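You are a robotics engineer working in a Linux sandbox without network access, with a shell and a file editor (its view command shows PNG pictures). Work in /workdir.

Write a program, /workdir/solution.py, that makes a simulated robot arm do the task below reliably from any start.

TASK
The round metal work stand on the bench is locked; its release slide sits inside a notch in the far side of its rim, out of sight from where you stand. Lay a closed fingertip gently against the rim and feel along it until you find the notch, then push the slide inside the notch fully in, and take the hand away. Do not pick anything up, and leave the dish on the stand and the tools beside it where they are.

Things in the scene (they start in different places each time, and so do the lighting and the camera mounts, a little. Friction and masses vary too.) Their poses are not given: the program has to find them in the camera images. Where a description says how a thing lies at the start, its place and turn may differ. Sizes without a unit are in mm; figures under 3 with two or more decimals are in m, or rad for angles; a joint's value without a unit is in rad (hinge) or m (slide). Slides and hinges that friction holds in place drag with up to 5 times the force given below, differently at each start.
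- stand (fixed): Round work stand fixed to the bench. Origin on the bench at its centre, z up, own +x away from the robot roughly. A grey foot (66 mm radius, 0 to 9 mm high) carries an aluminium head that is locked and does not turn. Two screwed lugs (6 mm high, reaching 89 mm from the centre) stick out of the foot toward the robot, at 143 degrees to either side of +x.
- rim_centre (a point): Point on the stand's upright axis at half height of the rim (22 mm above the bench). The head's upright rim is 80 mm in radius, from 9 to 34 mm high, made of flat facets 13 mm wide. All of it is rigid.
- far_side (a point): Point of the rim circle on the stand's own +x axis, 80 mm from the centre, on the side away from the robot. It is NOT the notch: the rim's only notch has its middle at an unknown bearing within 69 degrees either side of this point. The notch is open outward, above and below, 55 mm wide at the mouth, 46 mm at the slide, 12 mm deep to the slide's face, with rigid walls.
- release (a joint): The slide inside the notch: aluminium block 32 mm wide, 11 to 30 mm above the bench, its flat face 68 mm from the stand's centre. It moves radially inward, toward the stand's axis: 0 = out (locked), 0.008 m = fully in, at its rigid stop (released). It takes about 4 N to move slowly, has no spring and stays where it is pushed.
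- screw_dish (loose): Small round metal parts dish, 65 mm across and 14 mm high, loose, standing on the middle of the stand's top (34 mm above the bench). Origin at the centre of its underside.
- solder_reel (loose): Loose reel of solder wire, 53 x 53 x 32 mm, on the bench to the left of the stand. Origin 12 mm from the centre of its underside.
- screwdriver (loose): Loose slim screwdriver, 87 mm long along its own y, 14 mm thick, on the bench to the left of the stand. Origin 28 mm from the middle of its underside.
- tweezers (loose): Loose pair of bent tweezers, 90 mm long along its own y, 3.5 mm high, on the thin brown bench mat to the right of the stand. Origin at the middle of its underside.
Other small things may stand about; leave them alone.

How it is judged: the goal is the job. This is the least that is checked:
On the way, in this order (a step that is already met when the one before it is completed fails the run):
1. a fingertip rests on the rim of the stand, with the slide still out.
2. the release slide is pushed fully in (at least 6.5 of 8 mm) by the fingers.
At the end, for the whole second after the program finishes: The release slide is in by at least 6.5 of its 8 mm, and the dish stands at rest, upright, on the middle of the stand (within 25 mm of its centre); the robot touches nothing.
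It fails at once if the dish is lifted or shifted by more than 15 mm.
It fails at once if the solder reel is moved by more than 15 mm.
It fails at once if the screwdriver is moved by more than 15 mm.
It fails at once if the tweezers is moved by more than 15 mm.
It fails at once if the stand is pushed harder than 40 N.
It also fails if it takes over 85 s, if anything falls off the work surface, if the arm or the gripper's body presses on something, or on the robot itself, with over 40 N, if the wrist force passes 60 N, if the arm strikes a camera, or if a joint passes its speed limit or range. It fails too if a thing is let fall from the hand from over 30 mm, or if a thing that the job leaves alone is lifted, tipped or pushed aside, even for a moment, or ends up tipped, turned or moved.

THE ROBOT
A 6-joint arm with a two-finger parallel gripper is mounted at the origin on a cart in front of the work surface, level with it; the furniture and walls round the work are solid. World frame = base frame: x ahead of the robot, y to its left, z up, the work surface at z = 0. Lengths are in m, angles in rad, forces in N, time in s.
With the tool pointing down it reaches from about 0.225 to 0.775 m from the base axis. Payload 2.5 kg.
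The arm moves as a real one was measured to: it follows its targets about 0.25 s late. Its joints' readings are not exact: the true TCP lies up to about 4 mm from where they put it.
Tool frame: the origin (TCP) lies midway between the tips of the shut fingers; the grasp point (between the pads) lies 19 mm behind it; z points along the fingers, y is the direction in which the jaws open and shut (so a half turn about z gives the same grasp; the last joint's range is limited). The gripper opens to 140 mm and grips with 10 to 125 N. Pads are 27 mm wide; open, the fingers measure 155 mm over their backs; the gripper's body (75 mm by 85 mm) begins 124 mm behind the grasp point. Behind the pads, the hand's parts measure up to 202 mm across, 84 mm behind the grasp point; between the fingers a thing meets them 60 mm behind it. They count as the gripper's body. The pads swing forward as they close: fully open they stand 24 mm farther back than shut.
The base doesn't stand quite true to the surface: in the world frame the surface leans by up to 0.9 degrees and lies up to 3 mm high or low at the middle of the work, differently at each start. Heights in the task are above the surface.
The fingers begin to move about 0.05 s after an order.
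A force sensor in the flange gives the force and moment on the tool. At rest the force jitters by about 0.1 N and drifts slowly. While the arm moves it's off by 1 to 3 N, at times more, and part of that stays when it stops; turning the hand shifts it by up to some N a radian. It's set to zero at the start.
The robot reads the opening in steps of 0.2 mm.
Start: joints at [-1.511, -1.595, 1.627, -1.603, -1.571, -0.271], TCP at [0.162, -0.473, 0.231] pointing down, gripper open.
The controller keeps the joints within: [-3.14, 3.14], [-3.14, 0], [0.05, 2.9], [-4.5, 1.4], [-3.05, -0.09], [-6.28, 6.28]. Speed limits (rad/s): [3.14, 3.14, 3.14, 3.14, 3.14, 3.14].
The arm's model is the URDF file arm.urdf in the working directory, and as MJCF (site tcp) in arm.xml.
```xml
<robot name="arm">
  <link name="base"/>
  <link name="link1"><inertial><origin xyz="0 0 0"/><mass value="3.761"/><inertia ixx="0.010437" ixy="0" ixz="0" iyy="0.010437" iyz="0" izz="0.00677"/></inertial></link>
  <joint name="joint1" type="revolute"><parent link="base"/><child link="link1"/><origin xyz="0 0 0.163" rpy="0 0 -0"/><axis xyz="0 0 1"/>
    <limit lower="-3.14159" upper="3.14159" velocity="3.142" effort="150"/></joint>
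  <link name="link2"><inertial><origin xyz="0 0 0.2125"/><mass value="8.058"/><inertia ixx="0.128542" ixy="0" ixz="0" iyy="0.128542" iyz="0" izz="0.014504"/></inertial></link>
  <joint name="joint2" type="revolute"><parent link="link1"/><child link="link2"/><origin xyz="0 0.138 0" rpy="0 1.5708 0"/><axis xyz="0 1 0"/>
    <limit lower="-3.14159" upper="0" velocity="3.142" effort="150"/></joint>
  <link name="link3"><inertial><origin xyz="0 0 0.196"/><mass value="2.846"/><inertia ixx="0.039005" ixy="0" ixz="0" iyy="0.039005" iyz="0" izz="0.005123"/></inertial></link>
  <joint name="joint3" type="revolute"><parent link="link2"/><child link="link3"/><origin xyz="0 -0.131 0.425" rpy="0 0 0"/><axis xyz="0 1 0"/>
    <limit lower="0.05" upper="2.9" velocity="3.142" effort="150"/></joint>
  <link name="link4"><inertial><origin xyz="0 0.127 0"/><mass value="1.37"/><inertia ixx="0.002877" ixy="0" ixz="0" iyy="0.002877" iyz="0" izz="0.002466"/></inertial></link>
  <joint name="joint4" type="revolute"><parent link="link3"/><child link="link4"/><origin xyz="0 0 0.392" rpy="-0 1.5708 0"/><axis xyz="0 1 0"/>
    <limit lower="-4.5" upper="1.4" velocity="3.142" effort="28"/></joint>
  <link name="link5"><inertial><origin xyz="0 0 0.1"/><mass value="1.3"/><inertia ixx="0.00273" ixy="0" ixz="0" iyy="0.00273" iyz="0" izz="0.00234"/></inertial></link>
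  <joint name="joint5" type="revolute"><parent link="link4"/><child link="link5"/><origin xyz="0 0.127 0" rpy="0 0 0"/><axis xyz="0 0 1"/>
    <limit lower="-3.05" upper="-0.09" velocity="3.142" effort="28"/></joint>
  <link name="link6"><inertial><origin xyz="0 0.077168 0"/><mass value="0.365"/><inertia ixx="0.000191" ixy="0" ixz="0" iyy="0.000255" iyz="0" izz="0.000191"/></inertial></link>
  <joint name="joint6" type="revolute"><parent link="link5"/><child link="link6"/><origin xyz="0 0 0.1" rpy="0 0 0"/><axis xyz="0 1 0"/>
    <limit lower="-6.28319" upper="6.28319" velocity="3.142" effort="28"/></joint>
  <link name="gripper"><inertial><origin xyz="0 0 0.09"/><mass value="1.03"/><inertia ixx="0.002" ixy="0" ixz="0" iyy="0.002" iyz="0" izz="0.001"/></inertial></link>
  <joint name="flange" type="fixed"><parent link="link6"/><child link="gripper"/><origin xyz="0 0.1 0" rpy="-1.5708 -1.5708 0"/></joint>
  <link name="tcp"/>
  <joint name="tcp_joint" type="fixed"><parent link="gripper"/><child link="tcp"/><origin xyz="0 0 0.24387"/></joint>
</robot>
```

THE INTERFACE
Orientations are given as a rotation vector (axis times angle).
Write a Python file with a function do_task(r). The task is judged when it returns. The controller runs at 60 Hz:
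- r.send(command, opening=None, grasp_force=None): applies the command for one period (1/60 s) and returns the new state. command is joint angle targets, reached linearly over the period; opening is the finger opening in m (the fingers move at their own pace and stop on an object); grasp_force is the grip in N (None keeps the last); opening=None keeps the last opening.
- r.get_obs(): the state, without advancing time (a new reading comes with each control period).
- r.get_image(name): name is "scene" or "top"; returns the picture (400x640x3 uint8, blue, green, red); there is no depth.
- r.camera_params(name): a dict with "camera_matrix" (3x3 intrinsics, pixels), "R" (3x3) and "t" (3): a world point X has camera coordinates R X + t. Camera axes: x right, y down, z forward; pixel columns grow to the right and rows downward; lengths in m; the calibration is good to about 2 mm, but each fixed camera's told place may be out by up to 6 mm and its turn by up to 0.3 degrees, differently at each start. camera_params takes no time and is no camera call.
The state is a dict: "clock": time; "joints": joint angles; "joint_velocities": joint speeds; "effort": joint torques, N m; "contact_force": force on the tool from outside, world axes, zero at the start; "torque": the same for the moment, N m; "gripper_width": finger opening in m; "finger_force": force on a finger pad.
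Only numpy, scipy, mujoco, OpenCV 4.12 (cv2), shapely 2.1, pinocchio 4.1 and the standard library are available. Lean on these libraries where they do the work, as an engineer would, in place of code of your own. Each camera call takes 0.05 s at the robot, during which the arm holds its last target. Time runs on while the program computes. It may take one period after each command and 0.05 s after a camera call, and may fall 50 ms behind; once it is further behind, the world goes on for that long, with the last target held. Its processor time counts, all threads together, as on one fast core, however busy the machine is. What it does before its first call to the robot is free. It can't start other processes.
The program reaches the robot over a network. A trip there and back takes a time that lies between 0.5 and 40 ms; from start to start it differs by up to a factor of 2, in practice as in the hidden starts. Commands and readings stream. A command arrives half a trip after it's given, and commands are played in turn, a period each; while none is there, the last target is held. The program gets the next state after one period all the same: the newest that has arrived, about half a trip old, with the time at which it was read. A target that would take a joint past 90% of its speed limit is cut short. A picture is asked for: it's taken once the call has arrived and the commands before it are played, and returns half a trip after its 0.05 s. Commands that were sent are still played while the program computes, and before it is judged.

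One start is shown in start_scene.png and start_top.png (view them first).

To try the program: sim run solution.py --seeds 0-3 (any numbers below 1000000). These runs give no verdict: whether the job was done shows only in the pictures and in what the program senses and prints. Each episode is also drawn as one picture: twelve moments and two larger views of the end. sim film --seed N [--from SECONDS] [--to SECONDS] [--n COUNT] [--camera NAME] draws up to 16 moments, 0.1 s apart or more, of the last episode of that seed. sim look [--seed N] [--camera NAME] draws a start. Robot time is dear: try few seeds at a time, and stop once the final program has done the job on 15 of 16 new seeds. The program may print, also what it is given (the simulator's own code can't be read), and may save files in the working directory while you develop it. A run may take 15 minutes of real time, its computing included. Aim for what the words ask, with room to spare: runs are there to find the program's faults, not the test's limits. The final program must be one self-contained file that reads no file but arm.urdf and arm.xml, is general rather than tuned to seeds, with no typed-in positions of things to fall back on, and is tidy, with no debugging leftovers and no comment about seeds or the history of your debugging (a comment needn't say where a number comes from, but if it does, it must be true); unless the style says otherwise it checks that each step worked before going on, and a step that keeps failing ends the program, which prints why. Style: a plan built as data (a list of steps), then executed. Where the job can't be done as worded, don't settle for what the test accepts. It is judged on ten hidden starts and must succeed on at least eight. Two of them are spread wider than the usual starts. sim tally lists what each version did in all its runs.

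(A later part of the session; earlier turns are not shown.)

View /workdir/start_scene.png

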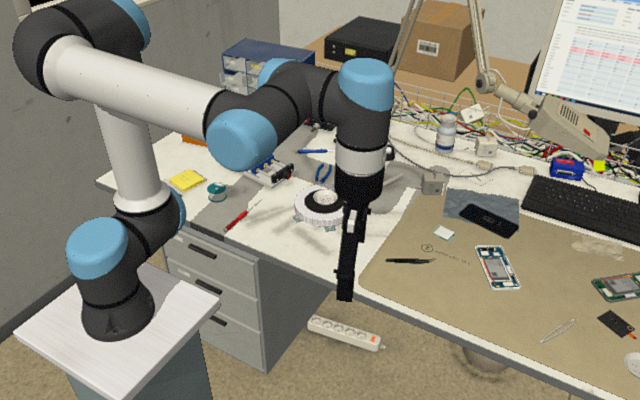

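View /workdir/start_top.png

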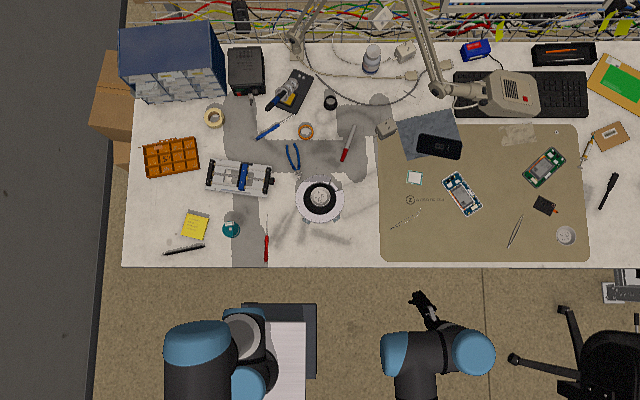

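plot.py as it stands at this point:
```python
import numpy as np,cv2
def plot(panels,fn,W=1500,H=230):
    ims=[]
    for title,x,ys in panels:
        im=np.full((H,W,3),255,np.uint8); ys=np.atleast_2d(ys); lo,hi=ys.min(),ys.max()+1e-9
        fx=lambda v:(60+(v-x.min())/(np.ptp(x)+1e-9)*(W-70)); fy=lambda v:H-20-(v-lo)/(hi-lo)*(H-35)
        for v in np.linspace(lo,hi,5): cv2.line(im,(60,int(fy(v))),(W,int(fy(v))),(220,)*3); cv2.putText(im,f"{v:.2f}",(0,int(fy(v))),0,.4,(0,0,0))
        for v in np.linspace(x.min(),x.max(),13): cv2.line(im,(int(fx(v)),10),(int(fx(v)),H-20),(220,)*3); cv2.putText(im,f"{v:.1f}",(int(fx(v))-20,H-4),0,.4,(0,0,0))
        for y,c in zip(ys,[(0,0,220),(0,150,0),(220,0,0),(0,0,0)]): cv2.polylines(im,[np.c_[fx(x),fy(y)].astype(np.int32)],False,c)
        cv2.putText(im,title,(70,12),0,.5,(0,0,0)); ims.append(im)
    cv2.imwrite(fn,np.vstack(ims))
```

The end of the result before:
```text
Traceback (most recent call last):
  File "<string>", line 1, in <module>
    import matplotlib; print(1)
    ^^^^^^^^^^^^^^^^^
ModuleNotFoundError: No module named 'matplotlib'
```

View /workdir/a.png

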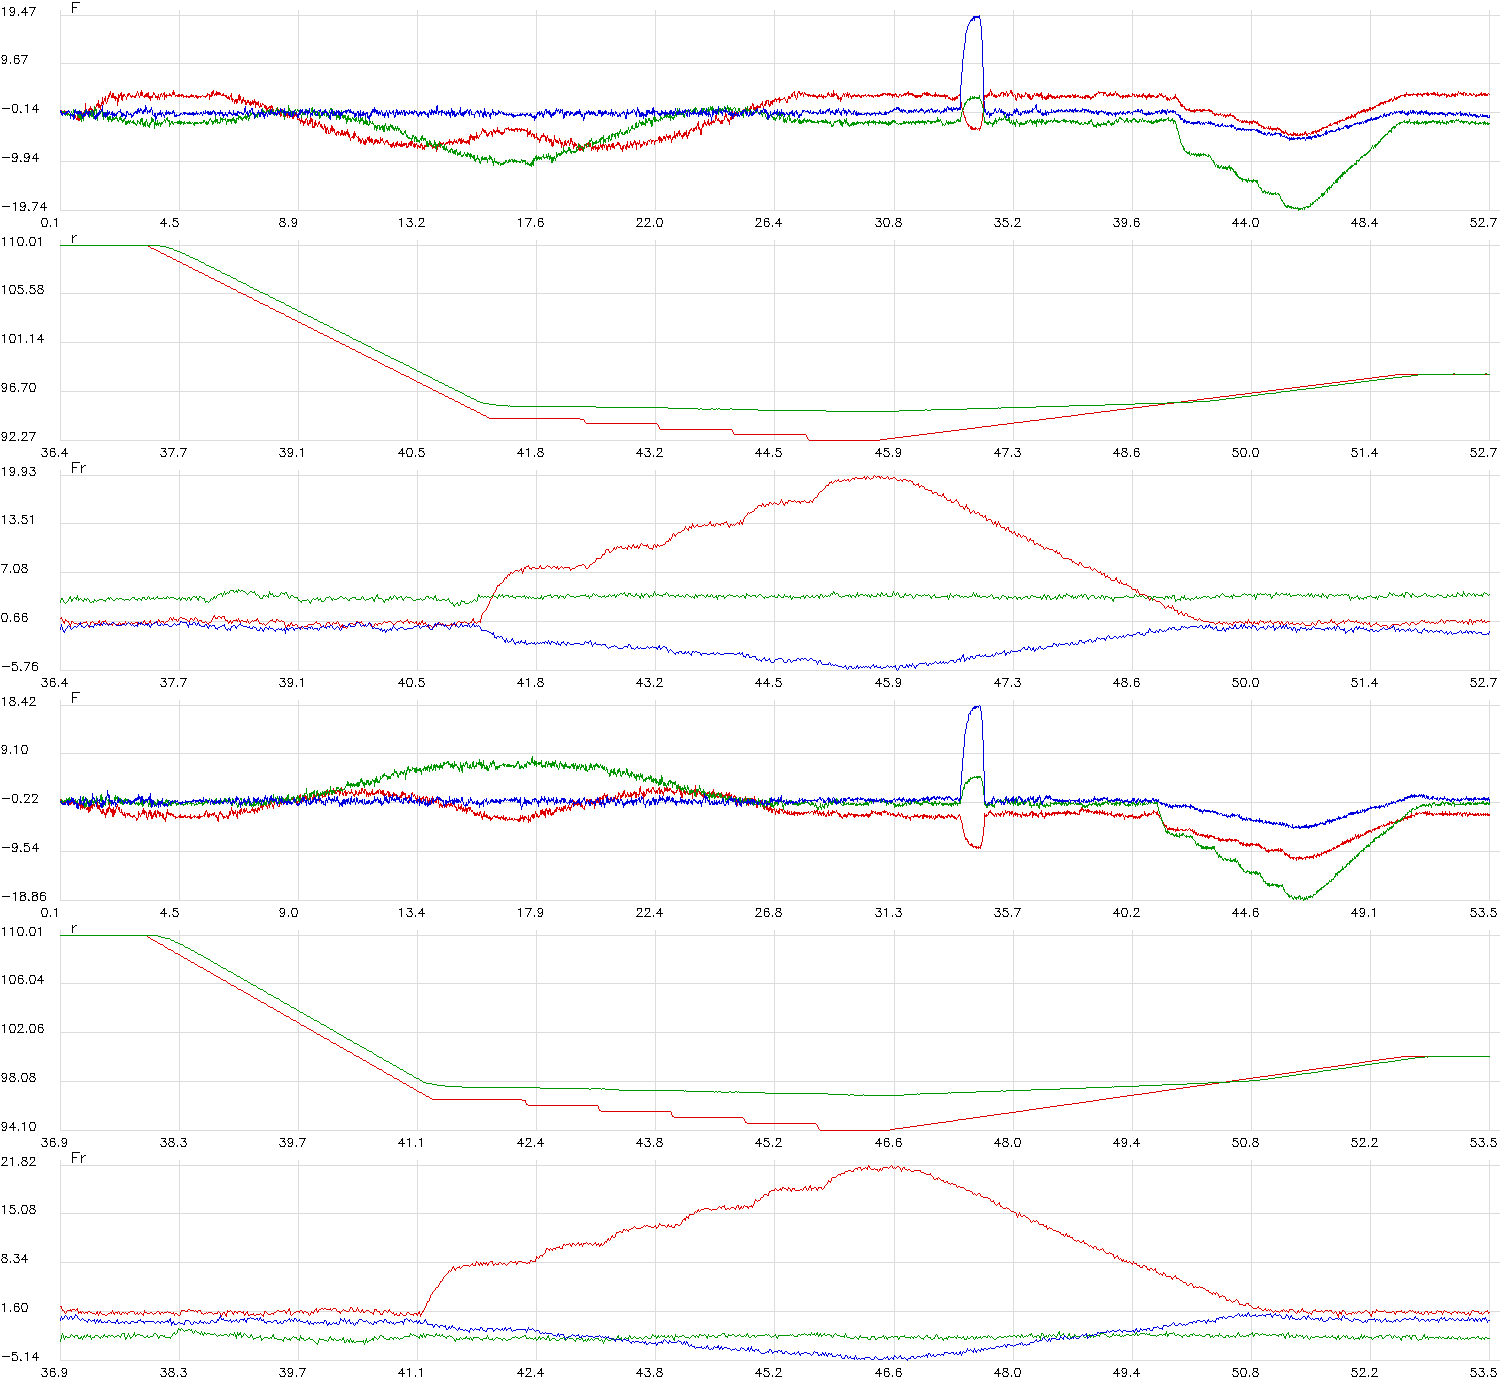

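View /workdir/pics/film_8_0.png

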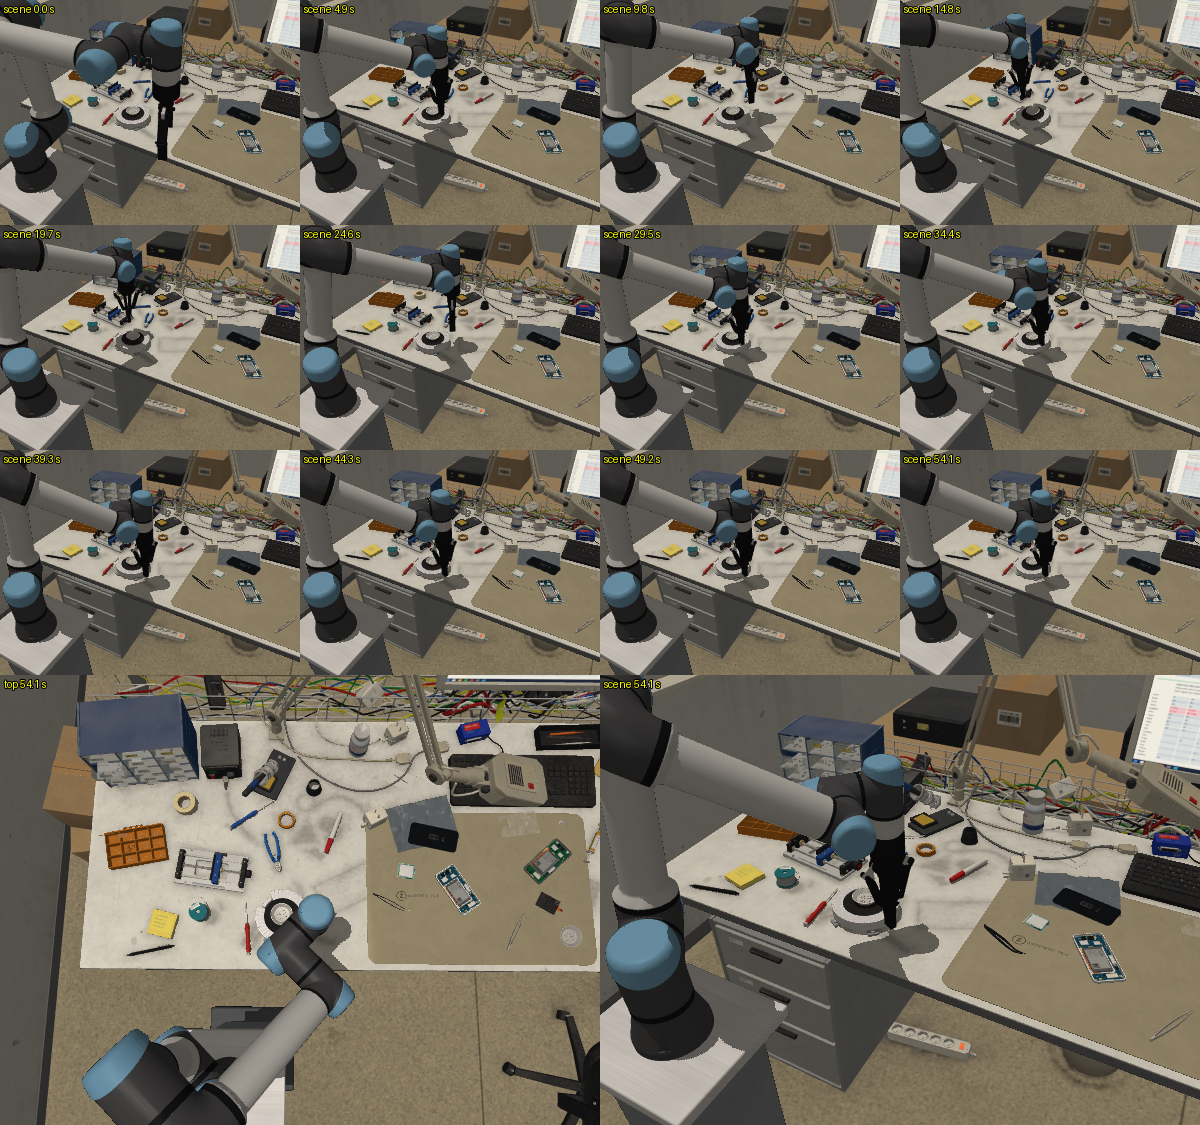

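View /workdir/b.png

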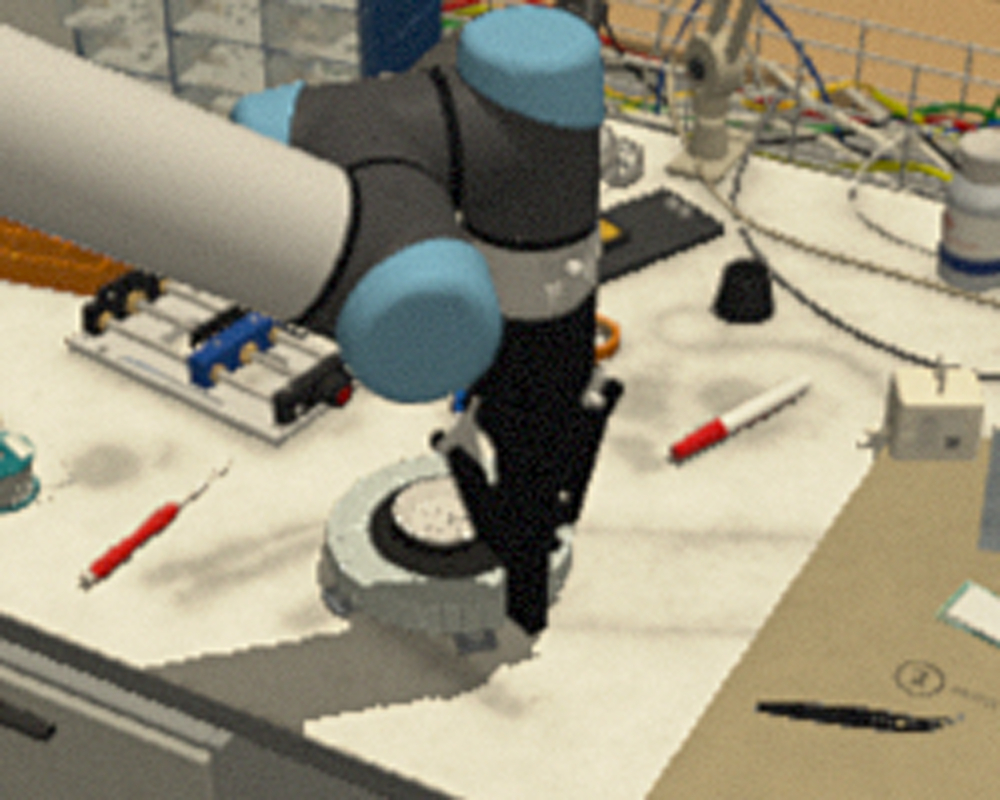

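```bash
cd /workdir; cat > p2.py <<'E'
from plot import *
import glob,pickle
P=[]
for f in sorted(glob.glob('data/e*.npz')):
    d=np.load(f);L=d['log'];c=d['c']
    M=L[L[:,1]<=1]; y=np.unwrap(M[:,9]); F=M[:,10]+1j*M[:,11]; s=M[:,1]==1
    for A in (np.c_[y*0+1,np.exp(1j*y)],np.c_[y*0+1,np.exp(1j*y),y*np.exp(1j*y)],np.c_[y*0+1,np.cos(y),np.sin(y)]):
        w=np.linalg.lstsq(A[s],F[s],rcond=None)[0]; e=F-A@w; print(w.round(2),e[s].std(), y[[0,-1]])
        P.append(("res",M[:,0],[e.real,e.imag]))
plot(P,'a.png')
d=pickle.load(open(sorted(glob.glob('data/g*'))[0],'rb'))
Pm=lambda p:p['camera_matrix']@np.c_[p['R'],p['t']]
for a,b in (((440,90),(487,80)),((268,178),(283,172))):
    X=cv2.triangulatePoints(Pm(d['top_p']),Pm(d['scene_p']),np.array(a,float),np.array(b,float));print((X[:3]/X[3]).T)
E
python3 p2.py
```

View /workdir/a.png

```text
[-1.31-5.28j -4.86+2.73j] 0.6841832471629763 [-1.24000433 -2.00109233]
[-1.33-5.27j -4.85+2.73j  0.  -0.02j] 0.6841064535967075 [-1.24000433 -2.00109233]
[-1.29-5.26j -4.92+2.7j  -2.72-4.84j] 0.6833270638642501 [-1.24000433 -2.00109233]
[-2.  +3.33j  3.55+1.15j] 0.6604103242238264 [-1.24000433 -2.00111633]
[-1.89+3.31j  3.5 +1.17j -0.01+0.1j ] 0.6577404687856515 [-1.24000433 -2.00111633]
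[-2.07+3.35j  3.68+1.09j -1.2 +3.52j] 0.6560957759555047 [-1.24000433 -2.00111633]
[[ 0.73314764 -0.52094808  0.37590769]]
[[ 0.58103027 -0.05954503  0.06577163]]
```

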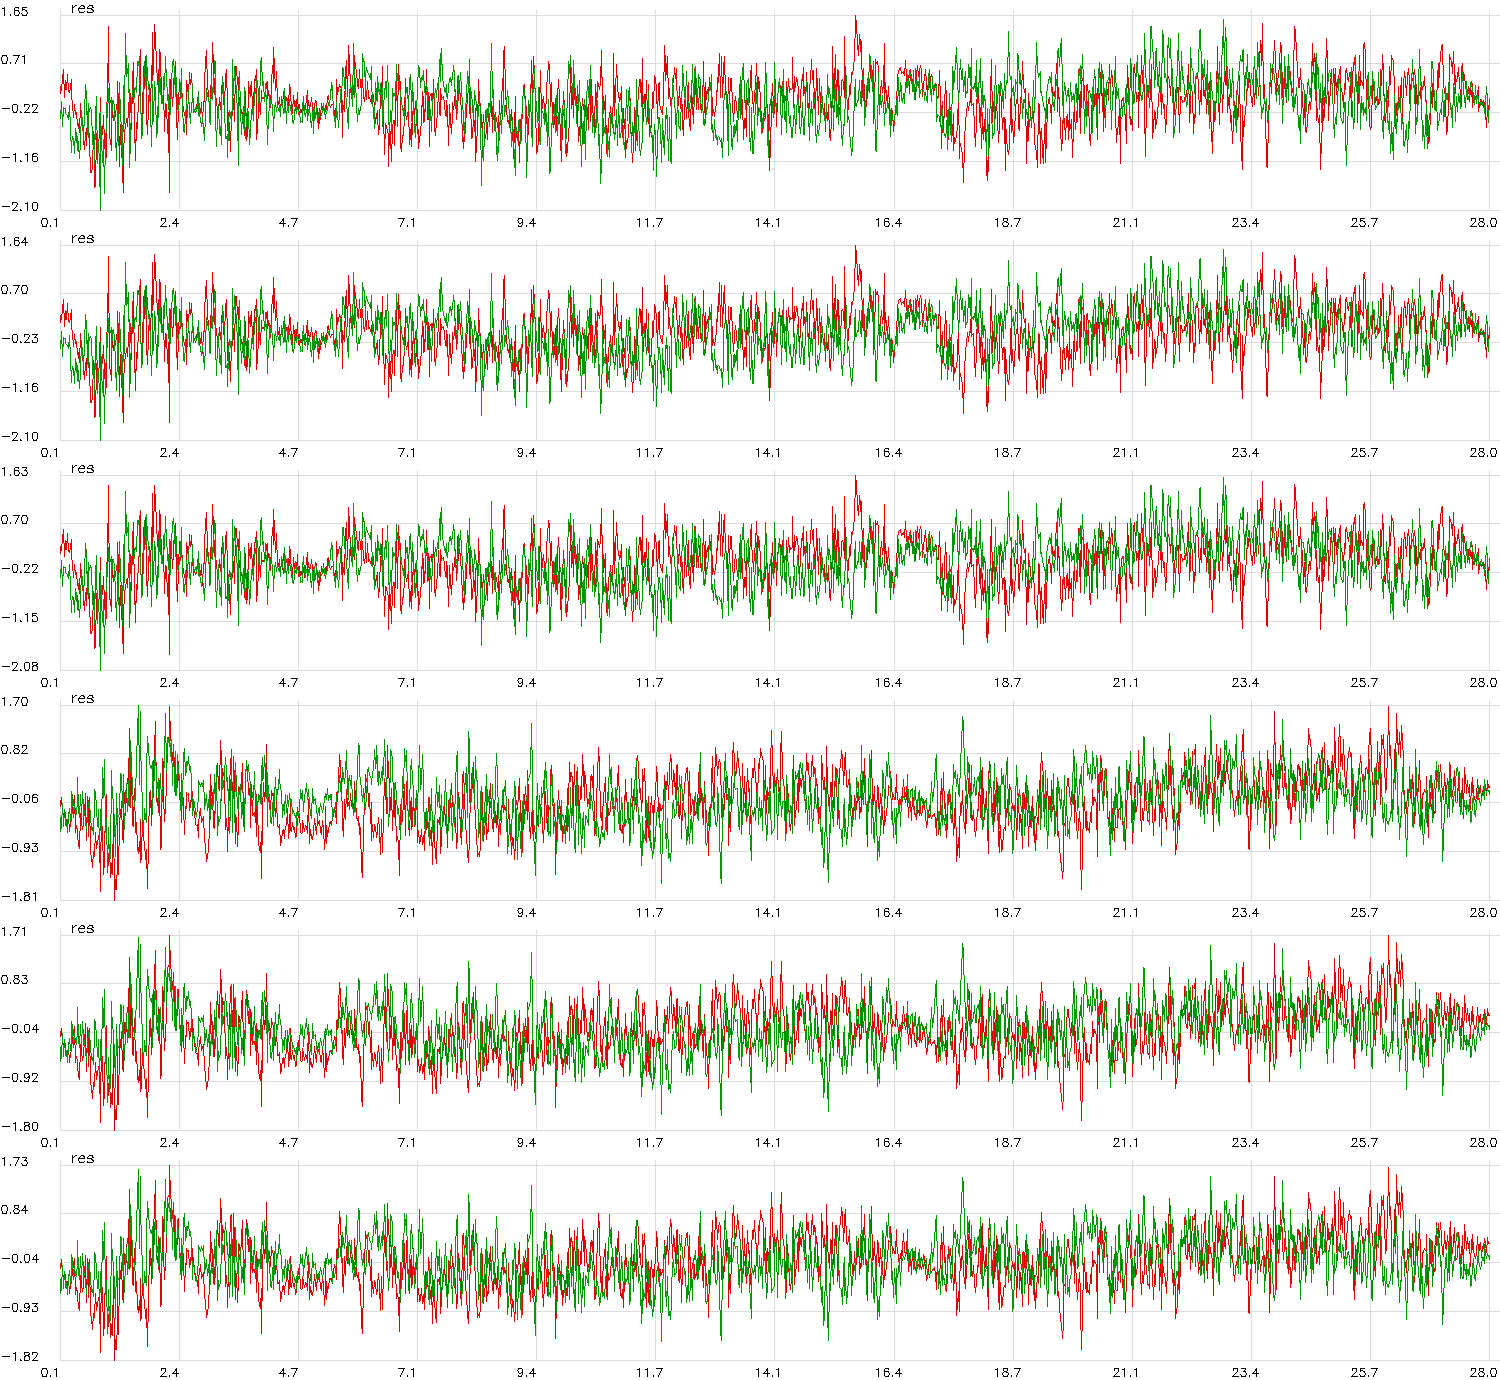

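```bash
cd /workdir; cat > solution.py <<'E'
"""Unlock the work stand: feel along its rim for the notch, then push the slide in.

The camera gives only a first guess of the stand's centre. Its height, its true centre,
the notch and the slide are found by touch. The hand points down with the fingers shut
and turns with the rim, so that the fingertip's narrow side always faces the stand.
Units are m, rad, N and s. A bearing is an angle about the stand's axis from world +x.
"""
from collections import deque, namedtuple

import cv2
import mujoco
import numpy as np
from scipy.optimize import least_squares
from scipy.spatial.transform import Rotation

DT = 1 / 60
UP = np.array([0.0, 0.0, 1.0])

# The stand
TOP_HEIGHT = 0.034
RIM_RADIUS = 0.080
RIM_MID_HEIGHT = 0.022
DISH_RADIUS = 0.0325
BLACK_DISC_RADIUS = 0.0537
NOTCH_MOUTH = 0.055
NOTCH_FLOOR = 0.046
NOTCH_DEPTH = 0.012
SLIDE_TRAVEL = 0.008

# The shut fingertip, and the stiffness of the arm when it presses (N/m)
TIP_HALF_LENGTH = 0.0135
TIP_HALF_WIDTH = 0.0075
SIDE_STIFFNESS = 6000.0
DOWN_STIFFNESS = 18000.0

# Touching
TOUCH_FORCE = 4.0
BUMP_FORCE = 15.0
PUSH_FORCE_LIMIT = 28.0
FORCE_LOOP_RATE = 2.5       # 1/s, slow enough for the arm's lag
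CENTRE_MARGIN = 0.014       # error of the camera and of the joint readings together
HEIGHT_MARGIN = 0.010       # error of the bench's height and of the joint readings together
CLEAR_HEIGHT = 0.15

# The far side, with room for the stand's turn and the notch's width
FIRST_BEARING = np.radians(-122)
LAST_BEARING = np.radians(122)

LATEST_RETRY = 68.0


class StepFailed(Exception):
    pass


def require(condition, reason):
    if not condition:
        raise StepFailed(reason)


def outward(bearing):
    return np.array([np.cos(bearing), np.sin(bearing), 0.0])


def onward(bearing):
    return outward(bearing + np.pi / 2)


# ---------------------------------------------------------------- vision

def brightness_at(image, camera, xy):
    """The image's brightness at a 2-D array of points level with the stand's top."""
    points = np.dstack([xy, np.full(xy.shape[:2], TOP_HEIGHT)])
    rays = (points @ camera["R"].T + camera["t"]) @ camera["camera_matrix"].T
    pixels = (rays[..., :2] / rays[..., 2:]).astype(np.float32)
    return cv2.remap(image.max(axis=2).astype(np.float32), pixels, None, cv2.INTER_LINEAR,
                     borderMode=cv2.BORDER_REPLICATE)


def find_black_ring(image, camera):
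    """Centre of the black ring that shows between the dish and the aluminium rim."""
    cell, half = 0.003, 25
    grid = np.dstack(np.meshgrid(np.arange(0.15, 0.9, cell), np.arange(-0.7, 0.5, cell),
                                 indexing="ij"))
    plan_view = np.log(brightness_at(image, camera, grid) + 10)
    offsets = np.arange(-half, half + 1) * cell
    radius = np.hypot(*np.meshgrid(offsets, offsets))
    template = ((radius < DISH_RADIUS) | (radius > BLACK_DISC_RADIUS)).astype(np.float32)
    _, score, _, (col, row) = cv2.minMaxLoc(
        cv2.matchTemplate(plan_view, template, cv2.TM_CCOEFF_NORMED))
    require(score > 0.5, f"nothing in the picture looks like the stand (best match {score:.2f})")
    guess = grid[row + half, col + half]

    spokes = np.array([outward(b)[:2] for b in np.radians(np.arange(0, 360, 5))])
    radii = BLACK_DISC_RADIUS + np.arange(-0.012, 0.012, 0.0005)
    profiles = brightness_at(image, camera, guess + spokes[:, None] * radii[:, None])
    slopes = cv2.GaussianBlur(np.gradient(profiles, axis=1), (9, 1), 2)
    edge = guess + spokes * radii[slopes.argmax(axis=1), None]
    circle = least_squares(lambda c: np.linalg.norm(edge - c[:2], axis=1) - c[2],
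                           [*guess, BLACK_DISC_RADIUS], loss="cauchy", f_scale=0.001).x
    require(abs(circle[2] - BLACK_DISC_RADIUS) < 0.004, "the ring seen has the wrong size")
    return circle[:2]


# ---------------------------------------------------------------- the arm

class Arm:
    """Moves the downward-pointing tool and reads the force on it.

    target and yaw are what was last commanded; tip is where the joints say the TCP is.
    """

    def __init__(self, robot):
        self.model = mujoco.MjModel.from_xml_path("arm.xml")
        self.data = mujoco.MjData(self.model)
        self.robot = robot
        self.readings = deque(maxlen=12)
        self.world_offset = np.zeros(3)
        self.hand_offset = np.zeros(3)
        self.read(robot.get_obs())
        self.joints = np.array(self.state["joints"])
        self.target = self.tip.copy()
        self.yaw = np.arctan2(self.rotation[1, 0], self.rotation[0, 0])

    def pose_at(self, joints):
        self.data.qpos[:] = joints
        mujoco.mj_kinematics(self.model, self.data)
        site = self.data.site("tcp")
        return site.xpos.copy(), site.xmat.reshape(3, 3).copy()

    def read(self, state):
        self.state = state
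        self.tip, self.rotation = self.pose_at(state["joints"])
        self.readings.append((self.rotation, np.array(state["contact_force"])))

    def force(self, samples=4):
        """Mean of the latest force readings, less the sensor's offsets."""
        latest = list(self.readings)[-samples:]
        return np.mean([f - R @ self.hand_offset for R, f in latest], axis=0) - self.world_offset

    def command(self, target, yaw, **gripper):
        """Sends one control period's pose."""
        wanted = np.column_stack([outward(yaw), -onward(yaw), -UP])
        jacobian = np.zeros((6, 6))
        for _ in range(2):
            position, rotation = self.pose_at(self.joints)
            mujoco.mj_comPos(self.model, self.data)
            mujoco.mj_jacSite(self.model, self.data, jacobian[:3], jacobian[3:],
                              self.model.site("tcp").id)
            error = np.r_[target - position, Rotation.from_matrix(wanted @ rotation.T).as_rotvec()]
            self.joints = self.joints + np.linalg.solve(jacobian, error)
        self.target, self.yaw = np.array(target), yaw
        self.read(self.robot.send(self.joints, **gripper))

    def shift(self, displacement):
        self.command(self.target + displacement, self.yaw)

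    def hold(self, duration):
        for _ in range(round(duration / DT)):
            self.shift(0.0)

    def move(self, target, yaw, duration, limit=BUMP_FORCE, **gripper):
        """Moves smoothly along a line, stopping at a bump. Returns the readings taken."""
        start, start_yaw, readings = self.target, self.yaw, []
        for t in np.linspace(0, 1, round(duration / DT) + 1)[1:]:
            share = t ** 3 * (10 - 15 * t + 6 * t * t)
            self.command(start + share * (target - start), start_yaw + share * (yaw - start_yaw),
                         **gripper)
            readings.append(self.readings[-1])
            if np.linalg.norm(self.force()) > limit:
                self.command(self.tip, self.yaw)
                raise StepFailed("the hand bumped into something")
        return readings

    def zero_force(self):
        """Comes to rest, touching nothing, and takes the force there as zero."""
        self.hold(0.55)
        self.world_offset = self.world_offset + self.force(12)

    def press_step(self, direction, stiffness):
        """One period's displacement toward pressing along direction with TOUCH_FORCE."""
        lacking = TOUCH_FORCE + self.force() @ direction
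        return direction * FORCE_LOOP_RATE * lacking / stiffness * DT

    def touch(self, direction, reach, speed=0.004, stiffness=SIDE_STIFFNESS):
        """Advances until the tip rests on something with TOUCH_FORCE; returns where it is."""
        start, deadline = self.target, self.state["clock"] + reach / speed + 3.0
        met, steady = False, 0.0
        while steady < 0.3:
            require((self.target - start) @ direction < reach, "felt nothing within reach")
            require(self.state["clock"] < deadline, "the touch did not settle")
            pressure = -self.force() @ direction
            if met:
                self.shift(self.press_step(direction, stiffness))
                steady = steady + DT if abs(pressure - TOUCH_FORCE) < 1.5 else 0.0
            elif pressure > 0.6 * TOUCH_FORCE:
                # The target runs ahead of the lagging arm: take that lead back.
                lead = (self.target - self.tip) @ direction
                self.shift(direction * (TOUCH_FORCE / stiffness - lead))
                met = True
            else:
                self.shift(direction * speed * DT)
        return self.tip


# ---------------------------------------------------------------- the stand

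class Stand:
    """What is known of the stand, in the frame of the arm's own readings.

    circle is the (x, y, radius) of the TCP's path when the fingertip slides along the rim.
    A depth is how far the TCP lies inside that circle.
    """

    def __init__(self, centre):
        self.circle = np.array([*centre, RIM_RADIUS + TIP_HALF_LENGTH])
        self.covariance = np.diag([0.006, 0.006, 0.001]) ** 2
        self.top = TOP_HEIGHT
        self.notch_bearing = None
        self.slide_out_depth = None

    def point(self, bearing, depth, above_top=RIM_MID_HEIGHT - TOP_HEIGHT):
        centre = np.array([*self.circle[:2], self.top + above_top])
        return centre + (self.circle[2] - depth) * outward(bearing)

    def bearing_of(self, point):
        x, y = point[:2] - self.circle[:2]
        return np.arctan2(y, x)

    def depth_of(self, point):
        return self.circle[2] - np.linalg.norm(point[:2] - self.circle[:2])

    def add_rim_point(self, point, noise):
        """Kalman update of the circle with a TCP position known to lie on it."""
        gradient = np.r_[outward(self.bearing_of(point))[:2], 1.0]
        spread = self.covariance @ gradient
        gain = spread / (gradient @ spread + noise ** 2)
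        self.circle = self.circle - gain * self.depth_of(point)
        self.covariance = self.covariance - np.outer(gain, spread)


class Job:
    """The state that the steps share."""

    def __init__(self, robot):
        self.robot = robot
        self.arm = Arm(robot)
        self.home = self.arm.target.copy()
        self.stand = None


# ---------------------------------------------------------------- the steps

def locate_stand(job, camera):
    centre = find_black_ring(job.robot.get_image(camera), job.robot.camera_params(camera))
    job.stand = Stand(centre)
    return f"centre seen at ({centre[0]:.3f}, {centre[1]:.3f})"


def hover_with_fingers_shut(job, yaw):
    arm = job.arm
    # The force sensor's offsets are not known yet, hence the higher limit.
    arm.move(job.stand.point(FIRST_BEARING, TIP_HALF_LENGTH, CLEAR_HEIGHT), yaw, 2.8,
             limit=2 * BUMP_FORCE, opening=0.0, grasp_force=60.0)
    arm.hold(0.3)
    width = arm.state["gripper_width"]
    require(width < 0.002, f"the fingers are still {1000 * width:.1f} mm apart")
    return "fingers shut"


def learn_force_offsets(job, turn):
    """Fits the sensor's offset as one vector fixed in the world plus one fixed in the hand."""
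    arm = job.arm
    if not np.isclose(arm.yaw, FIRST_BEARING + turn):
        arm.move(arm.target, FIRST_BEARING + turn, 2.5, limit=2 * BUMP_FORCE)
    readings = arm.move(arm.target, FIRST_BEARING, 3.5, limit=2 * BUMP_FORCE)
    design = np.vstack([np.hstack([np.eye(3), R[:, :2]]) for R, _ in readings])
    forces = np.concatenate([f for _, f in readings])
    offsets = np.linalg.lstsq(design, forces, rcond=None)[0]
    scatter = np.std(forces - design @ offsets)
    require(scatter < 1.5, f"the force readings scatter by {scatter:.1f} N in free air")
    arm.world_offset, arm.hand_offset = offsets[:3], np.r_[offsets[3:], 0.0]
    return f"readings scatter by {scatter:.2f} N"


def feel_height(job, depth):
    arm, stand = job.arm, job.stand
    arm.move(stand.point(FIRST_BEARING, depth, HEIGHT_MARGIN), FIRST_BEARING, 1.8)
    arm.zero_force()
    stand.top = arm.touch(-UP, 2 * HEIGHT_MARGIN, speed=0.003, stiffness=DOWN_STIFFNESS)[2]
    arm.move(arm.target + 0.006 * UP, arm.yaw, 0.5)
    return f"top felt at z = {1000 * stand.top:.1f} mm"


def lay_tip_on_rim(job):
    arm, stand = job.arm, job.stand
    arm.move(stand.point(FIRST_BEARING, -CENTRE_MARGIN, 0.006), FIRST_BEARING, 0.9)
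    arm.move(stand.point(FIRST_BEARING, -CENTRE_MARGIN), FIRST_BEARING, 1.0, limit=TOUCH_FORCE * 2)
    arm.zero_force()
    contact = arm.touch(-outward(FIRST_BEARING), 2 * CENTRE_MARGIN)
    miss = stand.depth_of(contact)
    stand.add_rim_point(contact, noise=0.0003)
    arm.hold(0.5)
    return f"rim felt {1000 * miss:+.1f} mm from where it was seen"


def feel_along_rim(job, speed, drop):
    """Slides along the rim, pressing lightly, until the tip has sunk by drop."""
    arm, stand = job.arm, job.stand
    last_on_rim, pace, peak = arm.tip, 0.0, 0.0
    while stand.depth_of(arm.tip) < drop:
        bearing = stand.bearing_of(arm.target)
        require(bearing < LAST_BEARING, "passed the whole far side without feeling a notch")
        force = arm.force()
        peak = max(peak, np.linalg.norm(force))
        if peak > BUMP_FORCE:
            arm.move(arm.tip - 0.002 * onward(bearing), arm.yaw, 0.4, limit=PUSH_FORCE_LIMIT)
            raise StepFailed(f"the fingertip caught at bearing {np.degrees(bearing):.0f} deg")
        if force @ outward(bearing) > TOUCH_FORCE / 2 and stand.depth_of(arm.tip) < drop / 3:
            last_on_rim = arm.tip
            stand.add_rim_point(arm.tip, noise=0.002)
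        pace = min(speed, pace + speed * DT)
        step = onward(bearing) * pace * DT + arm.press_step(-outward(bearing), SIDE_STIFFNESS)
        arm.command(arm.target + step, arm.yaw + np.clip(bearing - arm.yaw, -0.5 * DT, 0.5 * DT))
    # The tip left the rim as its trailing corner passed the notch's near edge.
    stand.notch_bearing = (stand.bearing_of(last_on_rim)
                           + np.arcsin(NOTCH_MOUTH / 2 / RIM_RADIUS) - TIP_HALF_WIDTH / RIM_RADIUS)
    return f"notch at bearing {np.degrees(stand.notch_bearing):.1f} deg, most force {peak:.1f} N"


def feel_far_wall(job, doubt):
    """Confirms the notch by its far wall, and centres on it between the two measurements."""
    arm, stand = job.arm, job.stand
    bearing, depth = stand.notch_bearing, NOTCH_DEPTH / 2
    play = (NOTCH_MOUTH + NOTCH_FLOOR) / 4 - TIP_HALF_WIDTH
    expected = stand.point(bearing, depth) + play * onward(bearing)
    arm.move(expected - doubt * onward(bearing), bearing, 1.0)
    arm.zero_force()
    miss = (arm.touch(onward(bearing), 2 * doubt) - expected) @ onward(bearing)
    stand.notch_bearing += miss / 2 / (stand.circle[2] - depth)
    return f"wall felt {1000 * miss:+.1f} mm from where it was expected"


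def feel_slide(job):
    arm, stand = job.arm, job.stand
    bearing = stand.notch_bearing
    arm.move(stand.point(bearing, NOTCH_DEPTH - 0.004), bearing, 1.0)
    arm.zero_force()
    depth = stand.depth_of(arm.touch(-outward(bearing), 0.006 + SLIDE_TRAVEL, speed=0.003))
    require(depth > NOTCH_DEPTH - 0.002, f"something stops the tip {1000 * depth:.1f} mm deep")
    stand.slide_out_depth = depth
    return f"slide felt {1000 * depth:.1f} mm deep"


def push_slide(job, speed, extra_force):
    """Pushes until the force climbs past the slide's drag, then feels where the slide is."""
    arm, stand = job.arm, job.stand
    inward = -outward(stand.notch_bearing)
    full_depth = NOTCH_DEPTH + SLIDE_TRAVEL
    drag, force = TOUCH_FORCE, 0.0
    while force < min(drag + extra_force, PUSH_FORCE_LIMIT):
        depth = stand.depth_of(arm.tip)
        require(depth < full_depth + 0.004, "felt no stop behind the slide")
        arm.shift(inward * speed * DT)
        force = -arm.force() @ inward
        if depth < full_depth - 0.002:
            drag = max(drag, force)
    arm.move(arm.tip - 0.003 * inward, arm.yaw, 0.5, limit=PUSH_FORCE_LIMIT + 8)
    arm.zero_force()
    depth = stand.depth_of(arm.touch(inward, 0.007, speed=0.003))
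    require(depth > full_depth - 0.001, f"the slide stopped {1000 * depth:.1f} mm deep")
    return (f"slide moved {1000 * (depth - stand.slide_out_depth):.1f} mm to {1000 * depth:.1f} mm"
            f" deep, drag {drag:.1f} N, stop felt with {force:.1f} N")


def take_hand_away(job):
    arm = job.arm
    if arm.target[2] < CLEAR_HEIGHT:
        clear = arm.tip + 0.004 * outward(job.stand.bearing_of(arm.tip))
        arm.move(clear, arm.yaw, 0.5, limit=PUSH_FORCE_LIMIT + 8)
        arm.hold(0.2)
        arm.move(np.r_[clear[:2], job.home[2]], arm.yaw, 1.8)
    arm.move(job.home, arm.yaw, 2.0, limit=2 * BUMP_FORCE)
    arm.hold(0.5)
    require(np.linalg.norm(arm.tip - job.home) < 0.01, "the hand did not get clear")
    return "hand clear"


# ---------------------------------------------------------------- the plan

Step = namedtuple("Step", "action settings tries")

OFFSET_TURN = np.pi
WITHDRAW = Step(take_hand_away, {}, 2)
PLAN = [
    Step(locate_stand, {"camera": "top"}, 3),
    Step(hover_with_fingers_shut, {"yaw": FIRST_BEARING + OFFSET_TURN}, 2),
    Step(learn_force_offsets, {"turn": OFFSET_TURN}, 2),
    Step(feel_height, {"depth": 0.022}, 2),
    Step(lay_tip_on_rim, {}, 2),
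    Step(feel_along_rim, {"speed": 0.013, "drop": 0.002}, 3),
    Step(feel_far_wall, {"doubt": 0.006}, 2),
    Step(feel_slide, {}, 2),
    Step(push_slide, {"speed": 0.0025, "extra_force": 7.0}, 3),
    WITHDRAW,
]


def run_step(job, step):
    """Tries a step until its own check passes; returns whether it did."""
    for attempt in range(1, step.tries + 1):
        try:
            outcome, passed = step.action(job, **step.settings), True
        except StepFailed as reason:
            outcome, passed = f"try {attempt} failed: {reason}", False
        clock = job.arm.state["clock"]
        print(f"{clock:5.1f} s {step.action.__name__}: {outcome}")
        if passed or clock > LATEST_RETRY:
            break
    return passed


def do_task(r):
    job = Job(r)
    for step in PLAN:
        if not run_step(job, step):
            print(f"Giving up: {step.action.__name__} did not work, for the reason above.")
            if step is not WITHDRAW:
                run_step(job, WITHDRAW)
            return
    print("The slide is in and the hand is away.")
E
cat > devtail.py <<'E'

_do=do_task; _cmd=Arm.command; LOG=[]
def _c(s,t,y,**g):
    _cmd(s,t,y,**g); LOG.append(np.r_[s.state["clock"],s.target,y,s.tip,s.force(),s.state["gripper_width"]])
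Arm.command=_c
_J=Job.__init__; JOBS=[]
def _j(s,r): _J(s,r); JOBS.append(s)
Job.__init__=_j
def do_task(r):
    import pickle
    a=r.get_image("top")
    _do(r)
    st=JOBS[0].stand; print(st.circle)
    pickle.dump(dict(log=np.array(LOG),circle=st.circle,notch=st.notch_bearing,a=a,b=r.get_image("top"),p=r.camera_params("top")),open(f"data/r_{st.circle[0]:.3f}_{st.circle[1]:.3f}.pkl","wb"))
E
cat solution.py devtail.py > dev.py; sim run dev.py --seeds 0-2
cat > p3.py <<'E'
from plot import *
import glob,pickle,os,sys
P=[]
for f in sorted(glob.glob('data/r_*.pkl'),key=os.path.getmtime)[-int(sys.argv[1]):]:
    d=pickle.load(open(f,'rb'));L=d['log'];c=d['circle']; L=L[L[:,7]<.055]
    v=L[:,5:7]-c[:2]; r=np.linalg.norm(v,axis=1); u=v/r[:,None]; F=L[:,8:11]
    P.append((f+" Fr,Ft,Fz",L[:,0],[(F[:,:2]*u).sum(1),F[:,1]*u[:,0]-F[:,0]*u[:,1],F[:,2]]))
    P.append(("depth",L[:,0],[np.clip((c[2]-r)*1e3,-3,23)]))
plot(P,'a.png')
E
python3 p3.py 3
```

View /workdir/a.png

```text
seed 0: ran (61.18 s)
  peaks (forces smoothed over 0.04 s; joint_speed as a share of its limit): {'wrist_N': 18.1, 'joint_speed': 0.52}
  printed:
      0.1 s locate_stand: centre seen at (0.481, -0.147)
      3.2 s hover_with_fingers_shut: fingers shut
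      6.7 s learn_force_offsets: readings scatter by 0.46 N
     12.4 s feel_height: top felt at z = 38.2 mm
     18.9 s lay_tip_on_rim: rim felt -2.3 mm from where it was seen
     40.0 s feel_along_rim: notch at bearing 47.7 deg, most force 7.0 N
     44.5 s feel_far_wall: wall felt +3.1 mm from where it was expected
     48.0 s feel_slide: slide felt 12.2 mm deep
     54.8 s push_slide: slide moved 8.0 mm to 20.2 mm deep, drag 8.2 N, stop felt with 15.3 N
     59.8 s take_hand_away: hand clear
    The slide is in and the hand is away.
    [ 0.47792853 -0.14729663  0.09377854]
seed 1: ran (53.73 s)
  peaks (forces smoothed over 0.04 s; joint_speed as a share of its limit): {'wrist_N': 21.83, 'joint_speed': 0.52}
  printed:
      0.1 s locate_stand: centre seen at (0.499, -0.189)
      3.2 s hover_with_fingers_shut: fingers shut
      6.7 s learn_force_offsets: readings scatter by 0.43 N
     13.1 s feel_height: top felt at z = 36.2 mm
     19.4 s lay_tip_on_rim: rim felt -3.1 mm from where it was seen
     32.4 s feel_along_rim: notch at bearing -21.5 deg, most force 10.4 N
     36.8 s feel_far_wall: wall felt +3.0 mm from where it was expected
     40.3 s feel_slide: slide felt 12.0 mm deep
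     47.4 s push_slide: slide moved 8.0 mm to 20.0 mm deep, drag 9.5 N, stop felt with 16.7 N
     52.4 s take_hand_away: hand clear
    The slide is in and the hand is away.
    [ 0.50452859 -0.19633202  0.09345974]
seed 2: ran (57.48 s)
  peaks (forces smoothed over 0.04 s; joint_speed as a share of its limit): {'wrist_N': 15.22, 'joint_speed': 0.52}
  printed:
      0.1 s locate_stand: centre seen at (0.576, -0.219)
      3.2 s hover_with_fingers_shut: fingers shut
      6.7 s learn_force_offsets: readings scatter by 0.50 N
     13.4 s feel_height: top felt at z = 34.8 mm
     19.8 s lay_tip_on_rim: rim felt -3.1 mm from where it was seen
     36.8 s feel_along_rim: notch at bearing 15.8 deg, most force 7.5 N
     41.1 s feel_far_wall: wall felt +2.6 mm from where it was expected
     44.7 s feel_slide: slide felt 12.1 mm deep
     51.1 s push_slide: slide moved 8.0 mm to 20.1 mm deep, drag 4.9 N, stop felt with 12.0 N
     56.1 s take_hand_away: hand clear
    The slide is in and the hand is away.
    [ 0.57193464 -0.22026096  0.0935914 ]
seed 0 drawn, picture: /workdir/pics/film_11_0.png
seed 1 drawn, picture: /workdir/pics/film_11_1.png
seed 2 drawn, picture: /workdir/pics/film_11_2.png
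3 run
```

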